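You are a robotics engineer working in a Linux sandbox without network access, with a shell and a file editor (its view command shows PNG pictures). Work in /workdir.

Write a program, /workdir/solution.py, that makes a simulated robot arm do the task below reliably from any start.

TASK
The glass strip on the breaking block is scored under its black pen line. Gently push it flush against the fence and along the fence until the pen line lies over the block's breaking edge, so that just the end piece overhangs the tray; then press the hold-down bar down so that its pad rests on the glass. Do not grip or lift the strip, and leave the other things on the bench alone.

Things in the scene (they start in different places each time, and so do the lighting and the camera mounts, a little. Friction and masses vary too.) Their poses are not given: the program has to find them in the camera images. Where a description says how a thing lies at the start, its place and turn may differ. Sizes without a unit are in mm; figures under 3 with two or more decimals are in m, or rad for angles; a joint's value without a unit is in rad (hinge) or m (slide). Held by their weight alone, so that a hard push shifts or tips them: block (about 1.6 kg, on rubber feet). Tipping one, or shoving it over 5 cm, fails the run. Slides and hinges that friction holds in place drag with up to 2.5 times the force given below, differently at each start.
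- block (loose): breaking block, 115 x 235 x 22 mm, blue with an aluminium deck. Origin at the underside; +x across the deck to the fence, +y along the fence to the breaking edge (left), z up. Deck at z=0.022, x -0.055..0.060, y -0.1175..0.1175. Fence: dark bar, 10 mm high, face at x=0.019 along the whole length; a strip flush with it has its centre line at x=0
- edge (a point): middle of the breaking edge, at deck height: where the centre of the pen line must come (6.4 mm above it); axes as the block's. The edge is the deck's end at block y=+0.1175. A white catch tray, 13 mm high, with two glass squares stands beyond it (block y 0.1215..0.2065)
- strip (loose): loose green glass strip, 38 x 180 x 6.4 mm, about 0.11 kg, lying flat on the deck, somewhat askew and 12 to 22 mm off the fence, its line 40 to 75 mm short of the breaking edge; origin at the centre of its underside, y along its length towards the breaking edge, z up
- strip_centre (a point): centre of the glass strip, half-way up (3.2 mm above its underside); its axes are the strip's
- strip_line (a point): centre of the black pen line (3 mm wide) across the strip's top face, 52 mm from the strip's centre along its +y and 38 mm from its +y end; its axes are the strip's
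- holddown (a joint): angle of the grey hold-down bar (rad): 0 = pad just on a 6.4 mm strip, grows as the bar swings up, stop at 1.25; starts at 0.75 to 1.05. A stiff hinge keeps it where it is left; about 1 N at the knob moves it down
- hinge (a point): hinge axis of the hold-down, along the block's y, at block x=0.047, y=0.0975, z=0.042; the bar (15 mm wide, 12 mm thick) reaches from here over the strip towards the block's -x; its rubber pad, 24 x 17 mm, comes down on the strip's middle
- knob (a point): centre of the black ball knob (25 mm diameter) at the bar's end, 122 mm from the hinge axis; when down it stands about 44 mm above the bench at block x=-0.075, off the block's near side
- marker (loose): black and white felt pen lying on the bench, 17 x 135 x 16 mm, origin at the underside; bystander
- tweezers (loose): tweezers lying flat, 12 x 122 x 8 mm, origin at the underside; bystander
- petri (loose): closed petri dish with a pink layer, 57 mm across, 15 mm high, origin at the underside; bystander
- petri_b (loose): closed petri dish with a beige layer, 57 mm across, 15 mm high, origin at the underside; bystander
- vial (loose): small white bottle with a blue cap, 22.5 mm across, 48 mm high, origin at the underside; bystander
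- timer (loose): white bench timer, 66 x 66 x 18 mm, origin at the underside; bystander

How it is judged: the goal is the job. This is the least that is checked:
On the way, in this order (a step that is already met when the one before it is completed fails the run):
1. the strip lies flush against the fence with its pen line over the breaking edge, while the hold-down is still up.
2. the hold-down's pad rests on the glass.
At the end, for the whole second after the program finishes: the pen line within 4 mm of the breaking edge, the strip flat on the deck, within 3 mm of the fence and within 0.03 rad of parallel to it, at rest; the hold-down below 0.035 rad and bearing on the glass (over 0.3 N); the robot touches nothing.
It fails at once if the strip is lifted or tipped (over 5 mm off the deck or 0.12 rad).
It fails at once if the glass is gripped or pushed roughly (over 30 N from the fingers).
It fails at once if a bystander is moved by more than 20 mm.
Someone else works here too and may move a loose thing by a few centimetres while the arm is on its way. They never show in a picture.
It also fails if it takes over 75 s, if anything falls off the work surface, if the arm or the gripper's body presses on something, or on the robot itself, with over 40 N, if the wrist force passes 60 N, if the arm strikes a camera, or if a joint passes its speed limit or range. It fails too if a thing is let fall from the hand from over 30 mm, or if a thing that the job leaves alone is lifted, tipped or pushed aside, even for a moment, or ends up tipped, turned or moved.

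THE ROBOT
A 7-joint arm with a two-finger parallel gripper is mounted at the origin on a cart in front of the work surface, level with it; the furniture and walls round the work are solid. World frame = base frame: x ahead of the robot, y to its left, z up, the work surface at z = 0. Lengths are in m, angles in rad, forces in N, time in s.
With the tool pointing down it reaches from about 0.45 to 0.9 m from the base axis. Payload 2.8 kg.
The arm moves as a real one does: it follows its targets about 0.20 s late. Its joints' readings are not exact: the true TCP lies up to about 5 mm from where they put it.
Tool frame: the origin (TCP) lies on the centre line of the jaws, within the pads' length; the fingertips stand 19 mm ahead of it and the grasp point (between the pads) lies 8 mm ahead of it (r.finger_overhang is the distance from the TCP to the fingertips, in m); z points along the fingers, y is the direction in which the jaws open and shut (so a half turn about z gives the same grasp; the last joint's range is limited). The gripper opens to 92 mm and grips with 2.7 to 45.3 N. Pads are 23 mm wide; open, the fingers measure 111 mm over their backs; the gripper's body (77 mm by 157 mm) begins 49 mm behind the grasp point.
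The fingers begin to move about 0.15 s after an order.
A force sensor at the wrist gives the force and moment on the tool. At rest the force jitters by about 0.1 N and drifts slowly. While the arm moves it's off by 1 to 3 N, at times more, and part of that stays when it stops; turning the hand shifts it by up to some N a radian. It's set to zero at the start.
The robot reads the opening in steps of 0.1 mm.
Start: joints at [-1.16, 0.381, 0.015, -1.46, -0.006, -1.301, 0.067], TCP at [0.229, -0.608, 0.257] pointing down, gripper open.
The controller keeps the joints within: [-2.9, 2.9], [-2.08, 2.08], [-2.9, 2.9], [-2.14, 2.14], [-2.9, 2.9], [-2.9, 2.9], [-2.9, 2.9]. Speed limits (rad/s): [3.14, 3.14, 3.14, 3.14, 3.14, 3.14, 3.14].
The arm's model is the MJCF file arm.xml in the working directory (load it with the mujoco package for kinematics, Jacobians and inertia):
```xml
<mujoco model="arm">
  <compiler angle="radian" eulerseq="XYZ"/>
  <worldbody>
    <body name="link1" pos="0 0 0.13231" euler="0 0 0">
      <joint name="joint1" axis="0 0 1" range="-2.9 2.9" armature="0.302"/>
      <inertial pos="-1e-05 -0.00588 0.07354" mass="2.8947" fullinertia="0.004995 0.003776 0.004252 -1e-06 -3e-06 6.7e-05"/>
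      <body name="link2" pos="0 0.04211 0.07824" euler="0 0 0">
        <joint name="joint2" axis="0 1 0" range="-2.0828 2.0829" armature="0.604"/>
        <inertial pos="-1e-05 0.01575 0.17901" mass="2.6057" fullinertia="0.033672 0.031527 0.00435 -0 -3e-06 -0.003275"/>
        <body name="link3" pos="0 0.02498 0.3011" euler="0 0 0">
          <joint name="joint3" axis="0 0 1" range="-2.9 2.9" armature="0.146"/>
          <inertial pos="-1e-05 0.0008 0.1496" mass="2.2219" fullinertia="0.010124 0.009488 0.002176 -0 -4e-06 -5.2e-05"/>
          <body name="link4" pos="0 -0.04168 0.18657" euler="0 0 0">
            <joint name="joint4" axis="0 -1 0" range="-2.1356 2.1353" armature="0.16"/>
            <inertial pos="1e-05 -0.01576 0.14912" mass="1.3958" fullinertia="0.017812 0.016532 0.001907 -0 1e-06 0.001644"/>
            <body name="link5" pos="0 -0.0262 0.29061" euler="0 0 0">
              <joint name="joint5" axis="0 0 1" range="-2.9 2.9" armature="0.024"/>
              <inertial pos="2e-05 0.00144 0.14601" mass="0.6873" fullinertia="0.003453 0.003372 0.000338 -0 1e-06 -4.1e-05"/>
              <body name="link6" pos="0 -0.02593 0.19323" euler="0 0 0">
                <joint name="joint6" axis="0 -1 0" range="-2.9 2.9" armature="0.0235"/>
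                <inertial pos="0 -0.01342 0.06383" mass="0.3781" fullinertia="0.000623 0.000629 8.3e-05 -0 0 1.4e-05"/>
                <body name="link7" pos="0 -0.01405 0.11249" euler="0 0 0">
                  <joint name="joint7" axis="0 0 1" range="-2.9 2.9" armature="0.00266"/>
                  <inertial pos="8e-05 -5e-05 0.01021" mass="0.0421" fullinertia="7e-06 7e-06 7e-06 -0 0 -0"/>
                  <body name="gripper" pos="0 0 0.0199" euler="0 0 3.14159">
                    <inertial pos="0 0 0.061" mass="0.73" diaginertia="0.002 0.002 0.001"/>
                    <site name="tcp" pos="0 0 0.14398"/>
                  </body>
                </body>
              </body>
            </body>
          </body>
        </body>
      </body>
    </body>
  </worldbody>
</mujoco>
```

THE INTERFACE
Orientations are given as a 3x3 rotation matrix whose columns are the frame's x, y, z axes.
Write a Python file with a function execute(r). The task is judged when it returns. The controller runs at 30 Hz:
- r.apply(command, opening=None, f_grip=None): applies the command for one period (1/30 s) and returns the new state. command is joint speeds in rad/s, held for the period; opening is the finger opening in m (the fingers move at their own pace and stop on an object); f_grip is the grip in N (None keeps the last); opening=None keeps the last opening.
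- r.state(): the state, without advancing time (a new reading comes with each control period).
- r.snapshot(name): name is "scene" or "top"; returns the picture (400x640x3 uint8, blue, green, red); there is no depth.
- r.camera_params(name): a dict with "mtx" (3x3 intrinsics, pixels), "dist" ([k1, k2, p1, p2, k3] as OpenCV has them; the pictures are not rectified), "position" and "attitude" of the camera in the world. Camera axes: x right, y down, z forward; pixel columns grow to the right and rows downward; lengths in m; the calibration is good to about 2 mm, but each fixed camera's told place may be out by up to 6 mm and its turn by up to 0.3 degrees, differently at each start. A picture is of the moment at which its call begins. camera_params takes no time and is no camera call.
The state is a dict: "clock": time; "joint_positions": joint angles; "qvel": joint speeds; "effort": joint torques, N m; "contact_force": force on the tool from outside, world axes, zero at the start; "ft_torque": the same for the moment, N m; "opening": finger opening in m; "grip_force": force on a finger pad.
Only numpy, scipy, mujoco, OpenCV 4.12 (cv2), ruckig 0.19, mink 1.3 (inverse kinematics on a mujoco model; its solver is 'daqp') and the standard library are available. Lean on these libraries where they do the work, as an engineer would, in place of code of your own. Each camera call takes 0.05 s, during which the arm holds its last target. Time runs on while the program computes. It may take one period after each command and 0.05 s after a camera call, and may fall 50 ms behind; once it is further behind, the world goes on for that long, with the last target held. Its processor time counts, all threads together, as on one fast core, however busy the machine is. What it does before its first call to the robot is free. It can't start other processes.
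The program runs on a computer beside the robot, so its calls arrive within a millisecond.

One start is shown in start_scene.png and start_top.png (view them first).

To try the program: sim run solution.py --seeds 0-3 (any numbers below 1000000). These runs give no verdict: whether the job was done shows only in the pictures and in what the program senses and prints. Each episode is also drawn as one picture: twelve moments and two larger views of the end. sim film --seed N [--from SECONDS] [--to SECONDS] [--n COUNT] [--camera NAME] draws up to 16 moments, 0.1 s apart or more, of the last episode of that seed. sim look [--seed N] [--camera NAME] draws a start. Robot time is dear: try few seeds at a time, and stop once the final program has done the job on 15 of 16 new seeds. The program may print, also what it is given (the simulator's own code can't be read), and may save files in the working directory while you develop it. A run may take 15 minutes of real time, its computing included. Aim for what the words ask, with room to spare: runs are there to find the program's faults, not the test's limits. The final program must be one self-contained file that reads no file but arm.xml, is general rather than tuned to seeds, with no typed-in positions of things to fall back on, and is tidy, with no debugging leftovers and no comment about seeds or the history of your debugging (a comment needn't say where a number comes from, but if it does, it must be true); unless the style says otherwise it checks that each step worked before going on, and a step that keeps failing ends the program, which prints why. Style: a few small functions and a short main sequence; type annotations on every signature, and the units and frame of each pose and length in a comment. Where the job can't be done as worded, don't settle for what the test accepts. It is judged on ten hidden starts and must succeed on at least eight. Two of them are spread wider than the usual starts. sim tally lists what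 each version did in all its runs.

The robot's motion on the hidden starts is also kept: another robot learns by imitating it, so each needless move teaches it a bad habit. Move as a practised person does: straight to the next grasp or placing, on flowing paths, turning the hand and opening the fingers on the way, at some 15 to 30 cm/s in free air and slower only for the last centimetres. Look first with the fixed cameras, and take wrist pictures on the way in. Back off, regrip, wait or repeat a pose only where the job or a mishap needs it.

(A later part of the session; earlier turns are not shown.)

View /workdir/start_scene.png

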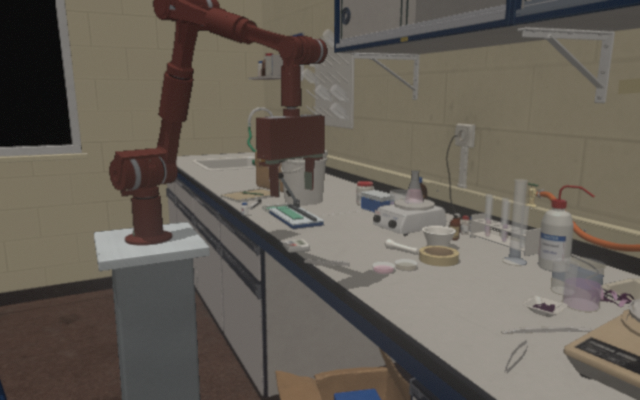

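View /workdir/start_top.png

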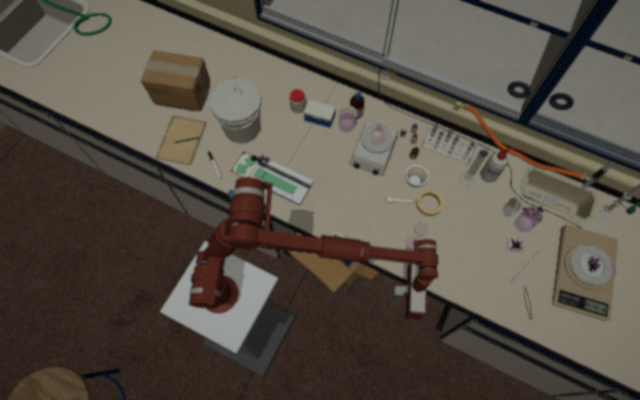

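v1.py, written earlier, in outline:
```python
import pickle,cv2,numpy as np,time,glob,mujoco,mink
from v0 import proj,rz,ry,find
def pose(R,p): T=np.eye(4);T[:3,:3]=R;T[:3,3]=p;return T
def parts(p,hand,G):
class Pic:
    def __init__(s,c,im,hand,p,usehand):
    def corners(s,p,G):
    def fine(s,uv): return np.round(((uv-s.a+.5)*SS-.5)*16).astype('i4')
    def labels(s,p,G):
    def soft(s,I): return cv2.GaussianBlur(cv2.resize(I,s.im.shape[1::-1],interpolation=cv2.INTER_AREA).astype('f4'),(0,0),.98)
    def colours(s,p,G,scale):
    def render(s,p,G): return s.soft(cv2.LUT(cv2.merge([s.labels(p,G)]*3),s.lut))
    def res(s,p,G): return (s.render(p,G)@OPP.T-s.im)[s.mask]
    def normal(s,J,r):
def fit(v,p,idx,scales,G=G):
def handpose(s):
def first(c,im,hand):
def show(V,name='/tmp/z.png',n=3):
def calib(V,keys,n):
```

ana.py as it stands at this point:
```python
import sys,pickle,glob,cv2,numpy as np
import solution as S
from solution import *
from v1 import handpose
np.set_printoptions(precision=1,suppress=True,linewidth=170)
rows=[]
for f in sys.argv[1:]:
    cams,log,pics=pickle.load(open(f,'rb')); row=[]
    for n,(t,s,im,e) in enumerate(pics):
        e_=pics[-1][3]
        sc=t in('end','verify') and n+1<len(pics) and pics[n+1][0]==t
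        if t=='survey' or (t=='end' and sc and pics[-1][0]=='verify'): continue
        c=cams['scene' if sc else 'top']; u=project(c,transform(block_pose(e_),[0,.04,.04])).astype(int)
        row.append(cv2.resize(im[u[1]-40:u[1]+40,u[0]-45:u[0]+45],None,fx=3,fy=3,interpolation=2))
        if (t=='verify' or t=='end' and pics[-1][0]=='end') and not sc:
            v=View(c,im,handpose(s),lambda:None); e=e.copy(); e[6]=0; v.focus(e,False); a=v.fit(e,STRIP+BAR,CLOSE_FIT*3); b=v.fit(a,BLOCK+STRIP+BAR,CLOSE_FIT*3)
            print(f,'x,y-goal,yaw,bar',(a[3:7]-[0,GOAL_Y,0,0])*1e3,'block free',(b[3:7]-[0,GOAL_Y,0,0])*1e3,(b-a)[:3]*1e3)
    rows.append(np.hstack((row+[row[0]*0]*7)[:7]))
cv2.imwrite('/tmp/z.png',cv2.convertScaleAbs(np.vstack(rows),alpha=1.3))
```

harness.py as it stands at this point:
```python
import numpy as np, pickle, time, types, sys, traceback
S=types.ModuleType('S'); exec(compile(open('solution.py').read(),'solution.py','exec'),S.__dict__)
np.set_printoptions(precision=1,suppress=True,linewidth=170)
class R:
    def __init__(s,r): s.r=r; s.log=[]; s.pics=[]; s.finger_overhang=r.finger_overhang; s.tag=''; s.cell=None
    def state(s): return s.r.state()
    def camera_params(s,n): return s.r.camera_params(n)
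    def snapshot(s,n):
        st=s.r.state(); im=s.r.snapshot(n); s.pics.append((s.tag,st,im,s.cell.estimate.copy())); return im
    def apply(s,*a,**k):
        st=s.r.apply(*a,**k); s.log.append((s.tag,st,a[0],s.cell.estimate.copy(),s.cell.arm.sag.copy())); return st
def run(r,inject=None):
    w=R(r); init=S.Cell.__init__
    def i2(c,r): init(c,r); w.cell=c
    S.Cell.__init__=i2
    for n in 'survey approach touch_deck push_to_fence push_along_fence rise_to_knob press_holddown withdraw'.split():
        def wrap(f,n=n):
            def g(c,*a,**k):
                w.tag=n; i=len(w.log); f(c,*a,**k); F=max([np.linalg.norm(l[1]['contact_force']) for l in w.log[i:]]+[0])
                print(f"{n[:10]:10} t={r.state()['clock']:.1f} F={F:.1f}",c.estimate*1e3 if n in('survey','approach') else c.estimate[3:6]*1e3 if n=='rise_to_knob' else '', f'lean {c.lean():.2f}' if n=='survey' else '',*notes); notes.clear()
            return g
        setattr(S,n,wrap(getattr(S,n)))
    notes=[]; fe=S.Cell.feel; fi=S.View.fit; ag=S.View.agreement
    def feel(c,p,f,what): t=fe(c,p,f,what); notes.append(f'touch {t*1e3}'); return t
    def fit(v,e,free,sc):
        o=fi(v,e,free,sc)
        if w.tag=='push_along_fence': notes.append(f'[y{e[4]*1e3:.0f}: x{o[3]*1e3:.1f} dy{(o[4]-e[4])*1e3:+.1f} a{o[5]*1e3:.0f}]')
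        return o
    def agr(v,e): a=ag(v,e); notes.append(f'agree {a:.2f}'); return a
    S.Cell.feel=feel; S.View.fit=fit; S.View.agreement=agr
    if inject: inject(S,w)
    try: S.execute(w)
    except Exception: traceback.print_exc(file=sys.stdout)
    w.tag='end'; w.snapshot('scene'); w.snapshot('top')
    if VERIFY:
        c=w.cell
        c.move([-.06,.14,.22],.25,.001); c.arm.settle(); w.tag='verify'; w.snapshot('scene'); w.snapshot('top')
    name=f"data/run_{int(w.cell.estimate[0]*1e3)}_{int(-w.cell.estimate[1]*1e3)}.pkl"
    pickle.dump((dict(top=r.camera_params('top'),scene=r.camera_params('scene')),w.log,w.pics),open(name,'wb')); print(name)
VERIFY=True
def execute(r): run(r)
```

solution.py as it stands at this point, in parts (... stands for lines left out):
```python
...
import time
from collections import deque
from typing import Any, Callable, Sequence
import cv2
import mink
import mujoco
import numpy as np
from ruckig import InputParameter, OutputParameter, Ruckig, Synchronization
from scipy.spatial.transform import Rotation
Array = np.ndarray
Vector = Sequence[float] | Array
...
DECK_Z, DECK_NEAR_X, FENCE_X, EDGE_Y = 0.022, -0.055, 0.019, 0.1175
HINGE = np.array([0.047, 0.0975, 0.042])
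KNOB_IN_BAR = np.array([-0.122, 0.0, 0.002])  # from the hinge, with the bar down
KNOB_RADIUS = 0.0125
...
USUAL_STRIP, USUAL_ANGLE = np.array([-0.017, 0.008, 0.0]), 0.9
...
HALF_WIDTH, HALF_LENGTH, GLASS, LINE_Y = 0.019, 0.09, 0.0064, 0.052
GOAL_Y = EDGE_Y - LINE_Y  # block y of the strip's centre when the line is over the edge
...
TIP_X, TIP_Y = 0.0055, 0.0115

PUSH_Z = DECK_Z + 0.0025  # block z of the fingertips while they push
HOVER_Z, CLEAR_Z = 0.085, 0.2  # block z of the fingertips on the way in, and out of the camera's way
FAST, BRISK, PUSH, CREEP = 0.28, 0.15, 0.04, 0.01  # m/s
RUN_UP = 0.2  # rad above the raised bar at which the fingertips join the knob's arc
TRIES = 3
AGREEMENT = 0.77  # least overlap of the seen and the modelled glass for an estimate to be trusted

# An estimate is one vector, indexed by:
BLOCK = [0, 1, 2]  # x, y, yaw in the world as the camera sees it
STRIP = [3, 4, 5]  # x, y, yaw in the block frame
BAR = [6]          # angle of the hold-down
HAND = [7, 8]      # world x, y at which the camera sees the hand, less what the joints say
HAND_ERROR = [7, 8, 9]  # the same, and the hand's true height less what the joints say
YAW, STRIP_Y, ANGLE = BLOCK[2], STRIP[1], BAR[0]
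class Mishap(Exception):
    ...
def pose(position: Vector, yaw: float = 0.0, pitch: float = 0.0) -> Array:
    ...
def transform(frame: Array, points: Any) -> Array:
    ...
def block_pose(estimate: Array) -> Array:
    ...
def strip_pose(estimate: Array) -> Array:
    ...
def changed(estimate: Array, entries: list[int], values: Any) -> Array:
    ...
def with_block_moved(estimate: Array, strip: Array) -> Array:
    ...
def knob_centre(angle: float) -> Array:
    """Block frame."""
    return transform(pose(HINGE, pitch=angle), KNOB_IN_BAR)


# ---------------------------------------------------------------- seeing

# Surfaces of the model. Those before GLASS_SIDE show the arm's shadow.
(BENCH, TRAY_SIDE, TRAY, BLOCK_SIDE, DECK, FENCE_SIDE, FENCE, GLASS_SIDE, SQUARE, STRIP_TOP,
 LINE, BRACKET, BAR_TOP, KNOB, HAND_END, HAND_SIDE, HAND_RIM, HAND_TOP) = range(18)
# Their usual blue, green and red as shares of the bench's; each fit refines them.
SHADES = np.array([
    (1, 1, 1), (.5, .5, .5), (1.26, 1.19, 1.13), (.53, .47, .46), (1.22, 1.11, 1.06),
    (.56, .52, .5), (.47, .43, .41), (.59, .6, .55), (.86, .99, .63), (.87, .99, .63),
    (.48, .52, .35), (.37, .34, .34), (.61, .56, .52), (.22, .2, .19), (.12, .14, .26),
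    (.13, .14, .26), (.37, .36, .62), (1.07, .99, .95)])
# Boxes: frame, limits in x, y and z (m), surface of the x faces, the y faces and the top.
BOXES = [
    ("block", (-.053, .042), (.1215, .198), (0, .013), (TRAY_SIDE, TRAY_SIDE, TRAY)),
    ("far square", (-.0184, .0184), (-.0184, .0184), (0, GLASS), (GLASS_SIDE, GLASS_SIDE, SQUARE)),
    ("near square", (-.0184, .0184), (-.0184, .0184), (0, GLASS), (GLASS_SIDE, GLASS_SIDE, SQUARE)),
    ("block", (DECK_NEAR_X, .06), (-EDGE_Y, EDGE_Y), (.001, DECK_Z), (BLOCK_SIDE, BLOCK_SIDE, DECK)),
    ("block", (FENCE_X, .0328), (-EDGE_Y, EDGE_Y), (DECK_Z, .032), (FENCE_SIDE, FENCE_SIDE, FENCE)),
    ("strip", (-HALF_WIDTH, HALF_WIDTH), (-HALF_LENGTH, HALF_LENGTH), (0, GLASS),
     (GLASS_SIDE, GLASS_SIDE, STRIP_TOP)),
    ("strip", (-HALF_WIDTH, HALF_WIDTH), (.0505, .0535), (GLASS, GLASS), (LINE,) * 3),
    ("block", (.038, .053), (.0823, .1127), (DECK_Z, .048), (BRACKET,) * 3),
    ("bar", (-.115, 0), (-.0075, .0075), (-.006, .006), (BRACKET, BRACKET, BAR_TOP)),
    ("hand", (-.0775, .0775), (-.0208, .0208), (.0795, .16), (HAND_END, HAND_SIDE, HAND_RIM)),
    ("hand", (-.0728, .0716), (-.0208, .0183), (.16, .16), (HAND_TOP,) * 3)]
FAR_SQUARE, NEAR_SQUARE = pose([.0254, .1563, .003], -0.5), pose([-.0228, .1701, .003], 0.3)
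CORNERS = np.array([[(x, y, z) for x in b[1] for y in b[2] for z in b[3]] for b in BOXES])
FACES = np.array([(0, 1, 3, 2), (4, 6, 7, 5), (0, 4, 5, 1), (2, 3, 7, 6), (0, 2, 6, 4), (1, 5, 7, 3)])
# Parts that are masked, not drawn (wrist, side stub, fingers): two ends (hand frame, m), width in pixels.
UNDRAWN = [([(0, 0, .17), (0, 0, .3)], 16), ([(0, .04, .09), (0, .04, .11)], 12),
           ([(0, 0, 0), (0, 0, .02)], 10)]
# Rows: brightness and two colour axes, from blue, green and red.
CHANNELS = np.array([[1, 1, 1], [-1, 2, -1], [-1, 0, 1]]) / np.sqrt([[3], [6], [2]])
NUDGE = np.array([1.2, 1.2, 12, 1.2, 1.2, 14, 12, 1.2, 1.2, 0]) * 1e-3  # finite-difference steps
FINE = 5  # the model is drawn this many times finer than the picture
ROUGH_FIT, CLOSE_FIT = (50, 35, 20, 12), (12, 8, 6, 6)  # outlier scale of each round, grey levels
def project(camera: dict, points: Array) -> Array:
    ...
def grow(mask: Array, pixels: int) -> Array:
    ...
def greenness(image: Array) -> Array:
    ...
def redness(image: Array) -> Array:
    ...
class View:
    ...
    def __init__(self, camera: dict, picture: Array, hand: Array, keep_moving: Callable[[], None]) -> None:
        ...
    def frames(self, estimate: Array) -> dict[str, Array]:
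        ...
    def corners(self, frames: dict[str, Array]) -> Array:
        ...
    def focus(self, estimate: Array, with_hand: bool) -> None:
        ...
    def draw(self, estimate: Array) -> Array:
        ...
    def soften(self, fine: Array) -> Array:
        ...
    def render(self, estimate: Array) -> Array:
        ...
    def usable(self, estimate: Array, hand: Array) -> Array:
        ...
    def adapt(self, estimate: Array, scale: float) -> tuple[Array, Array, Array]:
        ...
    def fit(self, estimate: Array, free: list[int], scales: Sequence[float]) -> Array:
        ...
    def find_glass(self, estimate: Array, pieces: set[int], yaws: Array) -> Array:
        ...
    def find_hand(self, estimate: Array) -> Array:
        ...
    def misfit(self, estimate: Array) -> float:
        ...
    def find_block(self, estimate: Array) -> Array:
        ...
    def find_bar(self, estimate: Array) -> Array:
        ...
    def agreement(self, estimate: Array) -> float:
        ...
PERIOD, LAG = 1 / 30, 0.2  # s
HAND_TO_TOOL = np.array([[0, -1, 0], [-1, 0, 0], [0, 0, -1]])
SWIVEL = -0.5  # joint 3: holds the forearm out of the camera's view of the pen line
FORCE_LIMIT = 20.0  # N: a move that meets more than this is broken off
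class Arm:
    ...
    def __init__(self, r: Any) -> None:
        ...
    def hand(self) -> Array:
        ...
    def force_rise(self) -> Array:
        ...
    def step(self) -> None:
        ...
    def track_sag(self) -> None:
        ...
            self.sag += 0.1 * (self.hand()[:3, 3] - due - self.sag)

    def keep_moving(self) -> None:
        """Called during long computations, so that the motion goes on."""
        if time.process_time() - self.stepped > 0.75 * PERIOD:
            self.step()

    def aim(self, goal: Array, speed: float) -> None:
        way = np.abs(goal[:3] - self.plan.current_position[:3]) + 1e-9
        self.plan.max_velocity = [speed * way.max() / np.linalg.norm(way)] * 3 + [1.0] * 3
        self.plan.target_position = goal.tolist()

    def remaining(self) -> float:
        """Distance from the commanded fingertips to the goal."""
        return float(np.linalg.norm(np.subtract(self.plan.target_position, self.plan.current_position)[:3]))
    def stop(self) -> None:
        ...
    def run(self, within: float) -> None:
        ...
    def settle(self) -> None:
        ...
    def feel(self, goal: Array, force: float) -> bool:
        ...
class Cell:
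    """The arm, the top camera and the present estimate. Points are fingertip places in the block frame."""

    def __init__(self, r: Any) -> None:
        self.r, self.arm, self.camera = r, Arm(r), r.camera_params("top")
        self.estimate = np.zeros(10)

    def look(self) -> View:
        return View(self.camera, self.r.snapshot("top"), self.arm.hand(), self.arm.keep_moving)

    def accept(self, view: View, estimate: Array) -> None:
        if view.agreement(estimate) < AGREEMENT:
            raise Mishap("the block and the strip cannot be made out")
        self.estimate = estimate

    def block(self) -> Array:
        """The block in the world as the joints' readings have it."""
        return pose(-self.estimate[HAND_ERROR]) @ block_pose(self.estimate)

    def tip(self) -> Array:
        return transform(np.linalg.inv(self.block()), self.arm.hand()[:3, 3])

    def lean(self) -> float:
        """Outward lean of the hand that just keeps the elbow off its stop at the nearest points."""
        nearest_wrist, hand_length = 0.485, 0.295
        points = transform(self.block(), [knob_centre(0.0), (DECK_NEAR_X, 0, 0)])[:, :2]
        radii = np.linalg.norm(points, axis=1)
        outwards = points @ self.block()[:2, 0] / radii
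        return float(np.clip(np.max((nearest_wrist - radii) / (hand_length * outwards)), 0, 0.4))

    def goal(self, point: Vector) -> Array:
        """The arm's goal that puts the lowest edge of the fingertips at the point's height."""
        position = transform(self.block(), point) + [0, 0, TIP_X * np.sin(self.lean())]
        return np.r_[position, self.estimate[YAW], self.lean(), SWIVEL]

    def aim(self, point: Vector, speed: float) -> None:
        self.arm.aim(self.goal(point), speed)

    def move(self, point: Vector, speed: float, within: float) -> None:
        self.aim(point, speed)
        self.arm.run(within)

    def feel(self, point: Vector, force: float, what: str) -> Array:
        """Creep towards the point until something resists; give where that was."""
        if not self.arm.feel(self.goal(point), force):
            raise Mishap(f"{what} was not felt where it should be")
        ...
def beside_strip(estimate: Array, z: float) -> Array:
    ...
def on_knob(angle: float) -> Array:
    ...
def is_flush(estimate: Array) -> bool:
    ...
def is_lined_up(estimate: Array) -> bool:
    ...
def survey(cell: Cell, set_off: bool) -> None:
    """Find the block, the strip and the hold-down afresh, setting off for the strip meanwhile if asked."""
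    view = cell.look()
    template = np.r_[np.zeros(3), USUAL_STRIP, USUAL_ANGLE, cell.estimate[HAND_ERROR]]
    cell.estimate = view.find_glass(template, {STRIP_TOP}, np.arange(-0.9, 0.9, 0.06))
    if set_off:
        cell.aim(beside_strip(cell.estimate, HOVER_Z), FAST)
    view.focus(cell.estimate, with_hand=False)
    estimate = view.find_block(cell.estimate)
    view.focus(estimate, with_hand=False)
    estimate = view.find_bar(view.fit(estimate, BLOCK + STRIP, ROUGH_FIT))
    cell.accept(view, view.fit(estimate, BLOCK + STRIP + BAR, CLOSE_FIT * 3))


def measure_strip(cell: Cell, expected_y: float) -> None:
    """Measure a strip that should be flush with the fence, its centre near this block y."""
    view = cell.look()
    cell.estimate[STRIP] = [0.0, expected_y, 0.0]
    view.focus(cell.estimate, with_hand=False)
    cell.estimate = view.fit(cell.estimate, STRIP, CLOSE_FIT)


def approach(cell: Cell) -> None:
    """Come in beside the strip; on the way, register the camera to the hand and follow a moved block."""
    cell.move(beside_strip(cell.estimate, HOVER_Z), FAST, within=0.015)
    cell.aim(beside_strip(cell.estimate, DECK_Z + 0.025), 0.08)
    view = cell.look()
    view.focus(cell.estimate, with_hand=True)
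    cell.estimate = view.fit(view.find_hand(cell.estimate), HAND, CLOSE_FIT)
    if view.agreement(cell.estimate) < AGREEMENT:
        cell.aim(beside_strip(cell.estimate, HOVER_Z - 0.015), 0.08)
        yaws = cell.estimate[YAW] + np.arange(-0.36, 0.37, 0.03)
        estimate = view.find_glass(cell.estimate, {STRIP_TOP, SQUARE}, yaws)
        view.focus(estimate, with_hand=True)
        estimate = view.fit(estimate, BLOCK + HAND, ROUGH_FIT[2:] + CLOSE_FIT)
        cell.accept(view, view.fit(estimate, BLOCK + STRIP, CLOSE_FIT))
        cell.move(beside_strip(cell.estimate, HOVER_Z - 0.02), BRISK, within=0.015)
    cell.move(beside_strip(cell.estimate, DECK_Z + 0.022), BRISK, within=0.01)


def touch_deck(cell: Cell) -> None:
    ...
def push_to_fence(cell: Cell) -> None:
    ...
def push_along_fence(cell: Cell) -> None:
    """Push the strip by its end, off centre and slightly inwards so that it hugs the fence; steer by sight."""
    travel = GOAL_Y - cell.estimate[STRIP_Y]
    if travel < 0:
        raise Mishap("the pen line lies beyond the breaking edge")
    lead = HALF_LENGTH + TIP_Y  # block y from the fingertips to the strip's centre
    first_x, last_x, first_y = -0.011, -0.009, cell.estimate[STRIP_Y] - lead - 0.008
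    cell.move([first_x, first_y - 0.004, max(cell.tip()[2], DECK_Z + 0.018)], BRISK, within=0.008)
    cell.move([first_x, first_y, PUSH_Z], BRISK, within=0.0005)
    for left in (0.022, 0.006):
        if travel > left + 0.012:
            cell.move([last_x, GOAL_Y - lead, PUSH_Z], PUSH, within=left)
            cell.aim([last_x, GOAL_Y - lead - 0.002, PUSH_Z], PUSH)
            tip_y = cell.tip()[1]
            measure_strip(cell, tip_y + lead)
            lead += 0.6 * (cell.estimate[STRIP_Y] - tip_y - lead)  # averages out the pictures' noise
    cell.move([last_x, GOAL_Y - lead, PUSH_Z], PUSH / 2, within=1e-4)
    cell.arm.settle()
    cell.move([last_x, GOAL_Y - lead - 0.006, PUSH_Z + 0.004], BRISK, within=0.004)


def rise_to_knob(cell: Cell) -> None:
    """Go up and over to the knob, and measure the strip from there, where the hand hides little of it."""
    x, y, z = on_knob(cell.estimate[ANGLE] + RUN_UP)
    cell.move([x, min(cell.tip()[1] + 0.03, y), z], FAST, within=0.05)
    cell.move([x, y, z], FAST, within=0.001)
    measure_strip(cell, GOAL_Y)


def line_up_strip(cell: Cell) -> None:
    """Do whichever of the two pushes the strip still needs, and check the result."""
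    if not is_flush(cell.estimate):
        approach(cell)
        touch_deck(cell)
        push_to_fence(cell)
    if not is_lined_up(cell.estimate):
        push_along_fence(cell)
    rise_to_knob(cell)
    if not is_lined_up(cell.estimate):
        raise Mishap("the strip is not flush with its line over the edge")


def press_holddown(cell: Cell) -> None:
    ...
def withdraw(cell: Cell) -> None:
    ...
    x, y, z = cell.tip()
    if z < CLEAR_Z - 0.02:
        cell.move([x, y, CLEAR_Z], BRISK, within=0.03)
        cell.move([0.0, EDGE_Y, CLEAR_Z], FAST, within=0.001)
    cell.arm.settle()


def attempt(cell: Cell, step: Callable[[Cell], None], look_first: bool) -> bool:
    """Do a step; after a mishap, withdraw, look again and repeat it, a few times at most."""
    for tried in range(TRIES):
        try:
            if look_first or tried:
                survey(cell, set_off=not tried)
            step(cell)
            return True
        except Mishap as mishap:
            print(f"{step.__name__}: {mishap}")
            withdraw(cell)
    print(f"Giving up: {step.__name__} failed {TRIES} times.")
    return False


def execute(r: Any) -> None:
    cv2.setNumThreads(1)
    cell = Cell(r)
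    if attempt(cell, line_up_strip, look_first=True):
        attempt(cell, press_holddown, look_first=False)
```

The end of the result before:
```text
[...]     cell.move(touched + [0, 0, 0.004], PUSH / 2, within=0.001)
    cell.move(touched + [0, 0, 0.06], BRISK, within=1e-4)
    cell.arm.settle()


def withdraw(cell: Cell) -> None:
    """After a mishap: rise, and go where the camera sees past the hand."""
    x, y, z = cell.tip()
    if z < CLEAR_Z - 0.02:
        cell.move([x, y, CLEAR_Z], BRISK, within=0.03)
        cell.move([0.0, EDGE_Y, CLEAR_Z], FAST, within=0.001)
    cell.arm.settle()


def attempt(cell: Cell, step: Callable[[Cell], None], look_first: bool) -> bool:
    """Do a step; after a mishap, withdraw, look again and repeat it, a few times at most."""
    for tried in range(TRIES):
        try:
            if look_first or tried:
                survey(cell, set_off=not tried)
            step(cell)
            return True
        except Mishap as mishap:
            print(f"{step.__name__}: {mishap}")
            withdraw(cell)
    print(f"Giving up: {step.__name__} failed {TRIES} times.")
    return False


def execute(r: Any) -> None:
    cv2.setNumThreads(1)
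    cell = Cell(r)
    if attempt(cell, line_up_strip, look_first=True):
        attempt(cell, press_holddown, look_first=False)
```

```bash
cd /workdir; export OPENBLAS_NUM_THREADS=1; python - <<'E'
s=open('solution.py').read()
def rep(a,b):
    global s
    assert a in s,a
    s=s.replace(a,b)
s=s[:s.index("def attempt(")]+'''def execute(r: Any) -> None:
    cv2.setNumThreads(1)
    cell = Cell(r)
    for tried in range(TRIES):
        try:
            survey(cell, set_off=not tried)
            line_up_strip(cell)
            press_holddown(cell)
            return
        except Mishap as mishap:
            print(f"Try {tried + 1} of {TRIES} failed: {mishap}.")
            withdraw(cell)
    print("Giving up: the job is not done.")
'''
rep("TRIES = 3","TRIES = 4")
rep('''    if not is_lined_up(cell.estimate):
        raise Mishap("the strip has shifted under the hold-down")
''','')
rep('''    if not is_flush(cell.estimate):
        approach''','''    if cell.estimate[ANGLE] < 0.5 and not is_lined_up(cell.estimate):
        raise Mishap("the strip is out of place and the hold-down is in the way")
    if not is_flush(cell.estimate):
        approach''')
rep('''def measure_strip(cell: Cell, expected_y: float) -> None:
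    """Measure a strip that should be flush with the fence, its centre near this block y."""
    view = cell.look()
    cell.estimate[STRIP] = [0.0, expected_y, 0.0]
    view.focus(cell.estimate, with_hand=False)
    cell.estimate = view.fit(cell.estimate, STRIP, CLOSE_FIT)
''','''def measure_strip(view: View, estimate: Array, expected_y: float) -> Array:
    """The estimate refitted to a strip that should be flush with the fence, its centre near this block y."""
    estimate = changed(estimate, STRIP, [0.0, expected_y, 0.0])
    view.focus(estimate, with_hand=False)
    return view.fit(estimate, STRIP, CLOSE_FIT)
''')
rep('''            measure_strip(cell, tip_y + lead)
            lead += 0.6 * (cell.estimate[STRIP_Y] - tip_y - lead)''','''            strip_y = measure_strip(cell.look(), cell.estimate, tip_y + lead)[STRIP_Y]
            lead += 0.6 * (strip_y - tip_y - lead)''')
rep("    measure_strip(cell, GOAL_Y)\n","    view = cell.look()\n    cell.accept(view, measure_strip(view, cell.estimate, GOAL_Y))\n")
rep("FAR_SQUARE, NEAR_SQUARE =","# Block frame: the two glass squares in the tray.\nFAR_SQUARE, NEAR_SQUARE =")
rep("    def look(self) -> View:\n",'    def look(self) -> View:\n        """Take a top picture, noting where the hand is."""\n')
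rep("    def accept(self, view: View, estimate: Array) -> None:\n",'    def accept(self, view: View, estimate: Array) -> None:\n        """Take over an estimate, provided that the picture bears it out."""\n')
rep("    def tip(self) -> Array:\n",'    def tip(self) -> Array:\n        """Where the fingertips are, block frame."""\n')
rep("    def aim(self, goal: Array, speed: float) -> None:\n",'    def aim(self, goal: Array, speed: float) -> None:\n        """Head for the goal at this speed (m/s) in the periods that follow."""\n')
rep("    def move(self, point: Vector, speed: float, within: float) -> None:\n",'    def move(self, point: Vector, speed: float, within: float) -> None:\n        """Go at this speed (m/s) until the point is within this distance (m)."""\n')
rep("nearest_wrist, hand_length = 0.485, 0.295\n","nearest_wrist, hand_length = 0.485, 0.295  # m: base axis to wrist, wrist to fingertips\n")
rep("Those before GLASS_SIDE show the arm's shadow.","Shadows are modelled on those before GLASS_SIDE.")
rep("first_x, last_x, first_y = -0.011, -0.009, cell.estimate[STRIP_Y] - lead - 0.008\n","first_x, last_x, first_y = -0.011, -0.009, cell.estimate[STRIP_Y] - lead - 0.008  # block frame\n")
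rep("    for left in (0.022, 0.006):\n","    for left in (0.022, 0.006):  # m still to go when a picture is taken\n")
open('solution.py','w').write(s)
E
cat > /tmp/ag.py <<'E'
import sys; sys.path.insert(0,'.')
import pickle,glob
from solution import *
from v1 import handpose
np.set_printoptions(precision=1,suppress=True)
for f in glob.glob('data/run_*')+glob.glob('old/run_*'):
    cams,log,pics=pickle.load(open(f,'rb'))
    for t,s,im,e in pics:
        if t!='rise_to_knob': continue
        v=View(cams['top'],im,handpose(s),lambda:None); q=measure_strip(v,e,GOAL_Y); a=v.agreement(q); o=[]
        for d in(-.025,.025): w=with_block_moved(q,q[3:6]+[0,d,0]); o.append(round(v.agreement(measure_strip(v,w,w[4])),2))
        print(f,q[3:6]*1e3,round(a,2),o)
E
python /tmp/ag.py
```

```text
data/run_519_16.pkl [ 0.7 70.  -0.4] 0.91 [0.79, 0.79]
data/run_519_16.pkl [-0.2 63.8 -4.4] 0.89 [0.77, 0.76]
data/run_646_41.pkl [ 0.3 60.2  8.1] 0.9 [0.76, 0.75]
data/run_646_41.pkl [ 0.2 65.3  1.9] 0.88 [0.76, 0.76]
data/run_499_47.pkl [-0.7 66.2 17. ] 0.9 [0.75, 0.71]
old/run_501_16.pkl [-0.9 65.   2.9] 0.86 [0.72, 0.71]
old/run_583_62.pkl [-0.6 65.3  2.1] 0.89 [0.79, 0.71]
old/run_550_134.pkl [-0.6 66.4 -4.4] 0.92 [0.76, 0.75]
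old/run_588_225.pkl [ 0.2 66.  -8.4] 0.9 [0.75, 0.74]
old/run_596_192.pkl [ 0.2 64.7  8.1] 0.89 [0.78, 0.77]
old/run_582_179.pkl [-0.5 66.3  4.3] 0.88 [0.74, 0.76]
```

```bash
cd /workdir; export OPENBLAS_NUM_THREADS=1; python - <<'E'
s=open('solution.py').read()
def rep(a,b):
    global s
    assert a in s,a
    s=s.replace(a,b)
rep("AGREEMENT = 0.77  # least overlap of the seen and the modelled glass for an estimate to be trusted\n","# Least overlap of the seen and the modelled glass: to trust a fresh fit, and to take the block as unmoved.\nFOUND, UNMOVED = 0.72, 0.8\n")
rep("view.agreement(estimate) < AGREEMENT","view.agreement(estimate) < FOUND")
rep("view.agreement(cell.estimate) < AGREEMENT","view.agreement(cell.estimate) < UNMOVED")
rep("    cell.accept(view, measure_strip(view, cell.estimate, GOAL_Y))\n","""    cell.estimate = measure_strip(view, cell.estimate, GOAL_Y)
    if view.agreement(cell.estimate) < UNMOVED:
        raise Mishap("the block or the strip is not where it should be")
""")
rep("        push_along_fence(cell)\n    rise_to_knob(cell)\n","        push_along_fence(cell)\n        rise_to_knob(cell)\n")
open('solution.py','w').write(s)
E
mv data/run_* old/; sed -i 's/^VERIFY=True/VERIFY=False/' harness.py; sim run harness.py --seeds 100-105 | grep -v -e drawn -e printed; python ana.py data/run_*
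```

View /tmp/z.png

```text
seed 100: ran (15.98 s)
  peaks (forces smoothed over 0.04 s; joint_speed as a share of its limit): {'wrist_N': 8.17, 'joint_speed': 0.24}
    survey     t=1.1 F=1.7 [ 588.5  -95.4 -278.5  -12.4   12.1   88.   961.9    0.     0.     0. ] lean 0.00 agree 0.90
    approach   t=3.2 F=2.1 [ 588.5  -95.4 -278.5  -12.4   12.1   88.   961.9   -2.1   -8.     0. ]  agree 0.83
    touch_deck t=4.4 F=3.8   touch [-43.8  11.8  23.1]
    push_to_fe t=6.1 F=7.1   touch [-21.6  12.   24.6]
    push_along t=9.7 F=7.2   [y36: x0.5 dy-1.4 a3] [y53: x0.6 dy-0.6 a9]
    rise_to_kn t=11.2 F=2.3 [-0.4 66.8  2.3]  agree 0.89
    press_hold t=14.6 F=8.6   touch [-74.3  98.4  56.3]
    data/run_588_95.pkl
seed 101: ran (15.05 s)
  peaks (forces smoothed over 0.04 s; joint_speed as a share of its limit): {'wrist_N': 7.41, 'joint_speed': 0.22}
    survey     t=1.0 F=1.6 [ 588.5 -231.6   53.1  -20.3   23.   -29.3 1032.3    0.     0.     0. ] lean 0.00 agree 0.94
    approach   t=2.6 F=2.4 [ 588.5 -231.6   53.1  -20.3   23.   -29.3 1032.3    2.5    2.6    0. ]  agree 0.91
    touch_deck t=3.9 F=3.9   touch [-51.3  12.3  23.2]
    push_to_fe t=5.4 F=6.9   touch [-24.7  12.6  24.7]
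    push_along t=8.6 F=6.9   [y37: x-0.9 dy-0.1 a-8] [y52: x-0.7 dy-0.1 a0]
    rise_to_kn t=10.0 F=2.5 [-0.8 66.5 -7.5]  agree 0.92
    press_hold t=13.7 F=8.0   touch [-74.1  97.5  56.2]
    data/run_588_231.pkl
seed 102: ran (16.02 s)
  peaks (forces smoothed over 0.04 s; joint_speed as a share of its limit): {'wrist_N': 9.99, 'joint_speed': 0.24}
    survey     t=0.9 F=1.6 [ 573.5  -45.2 -127.7  -15.3    7.2   14.7 1047.8    0.     0.     0. ] lean 0.00 agree 0.84
    approach   t=3.2 F=2.0 [ 573.5  -45.2 -127.7  -15.3    7.2   14.7 1047.8    9.     9.5    0. ]  agree 0.84
    touch_deck t=4.4 F=4.2   touch [-45.9   7.8  22.9]
    push_to_fe t=6.0 F=7.5   touch [-23.4   6.6  24.5]
    push_along t=9.7 F=6.8   [y36: x0.6 dy-0.8 a-1] [y52: x1.1 dy+0.7 a-2]
    rise_to_kn t=11.1 F=1.8 [ 0.7 64.7  5.3]  agree 0.85
    press_hold t=14.6 F=10.6   touch [-73.6  99.5  56.6]
    data/run_573_45.pkl
seed 103: ran (16.15 s)
  peaks (forces smoothed over 0.04 s; joint_speed as a share of its limit): {'wrist_N': 8.62, 'joint_speed': 0.24}
    survey     t=0.8 F=1.4 [556.3 -25.2 210.1 -14.4  -5.4  32.8 956.6   0.    0.    0. ] lean 0.07 agree 0.89
    approach   t=3.1 F=1.9 [556.3 -25.2 210.1 -14.4  -5.4  32.8 956.6   2.1  15.7   0. ]  agree 0.86
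    touch_deck t=4.4 F=2.8   touch [-45.   -4.9  22.9]
    push_to_fe t=6.0 F=7.9   touch [-24.7  -5.4  24.8]
    push_along t=9.9 F=5.3   [y35: x0.4 dy+1.4 a15] [y53: x0.2 dy+0.5 a11]
    rise_to_kn t=11.3 F=1.9 [ 0.1 65.8 -0.5]  agree 0.87
    press_hold t=14.8 F=8.8   touch [-74.   98.1  56.1]
    data/run_556_25.pkl
seed 104: ran (15.75 s)
  peaks (forces smoothed over 0.04 s; joint_speed as a share of its limit): {'wrist_N': 9.47, 'joint_speed': 0.24}
    survey     t=1.1 F=2.0 [ 552.4 -128.6 -226.7  -18.5   17.3  -19.1  948.2    0.     0.     0. ] lean 0.00 agree 0.91
    approach   t=2.9 F=2.2 [ 552.4 -128.6 -226.7  -18.5   17.3  -19.1  948.2   -9.2    3.2    0. ]  agree 0.89
    touch_deck t=4.2 F=4.2   touch [-49.8  11.9  22.9]
    push_to_fe t=6.0 F=7.7   touch [-22.6  12.4  24.5]
    push_along t=9.4 F=6.5   [y36: x0.3 dy-1.8 a8] [y52: x0.2 dy+0.9 a5]
    rise_to_kn t=10.8 F=3.1 [ 0.3 65.6 -0.5]  agree 0.90
    press_hold t=14.3 F=9.7   touch [-73.8  98.6  56.2]
    data/run_552_128.pkl
seed 105: ran (16.12 s)
  peaks (forces smoothed over 0.04 s; joint_speed as a share of its limit): {'wrist_N': 7.85, 'joint_speed': 0.25}
    survey     t=1.1 F=1.6 [516.6 -80.1  -5.  -18.8  -1.9  10.9 942.7   0.    0.    0. ] lean 0.14 agree 0.89
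    approach   t=3.0 F=2.8 [516.6 -80.1  -5.  -18.8  -1.9  10.9 942.7   8.9  11.4   0. ]  agree 0.87
    touch_deck t=4.3 F=3.6   touch [-49.3  -1.4  22.8]
    push_to_fe t=6.0 F=8.1   touch [-25.2  -2.7  24.8]
    push_along t=9.9 F=5.6   [y36: x-0.6 dy+1.1 a-2] [y52: x-0.6 dy+0.8 a-2]
    rise_to_kn t=11.3 F=2.4 [ 0.3 67.1 -1. ]  agree 0.85
    press_hold t=14.7 F=7.6   touch [-74.4  98.5  56.1]
    data/run_516_80.pkl
6 run
data/run_516_80.pkl x,y-goal,yaw,bar [ -0.6   1.6   3.3 -29.3] block free [ -0.4   2.5   2.4 -21.8] [-0.  -0.7 -1.1]
data/run_552_128.pkl x,y-goal,yaw,bar [  0.1   0.7   4.8 -25.2] block free [  0.    0.9   3.3 -24.1] [ 0.  -0.  -0.5]
data/run_556_25.pkl x,y-goal,yaw,bar [-0.7  0.1  6.5  0.8] block free [-0.7  0.2  5.7  5.3] [ 0.1 -0.2  0.7]
data/run_573_45.pkl x,y-goal,yaw,bar [-1.8  0.7 17.2 -8. ] block free [ 0.8  0.4  2.1 34.8] [-1.3  0.6 14.7]
data/run_588_231.pkl x,y-goal,yaw,bar [-1.3  0.9 -3.4 -9.8] block free [ -1.5   0.8  -2.8 -16.8] [ 0.   0.2 -1.3]
data/run_588_95.pkl x,y-goal,yaw,bar [ 0.3  0.5 -5.4 32.1] block free [-0.3  0.5 -3.7 22.3] [0.4 0.1 0.3]
```

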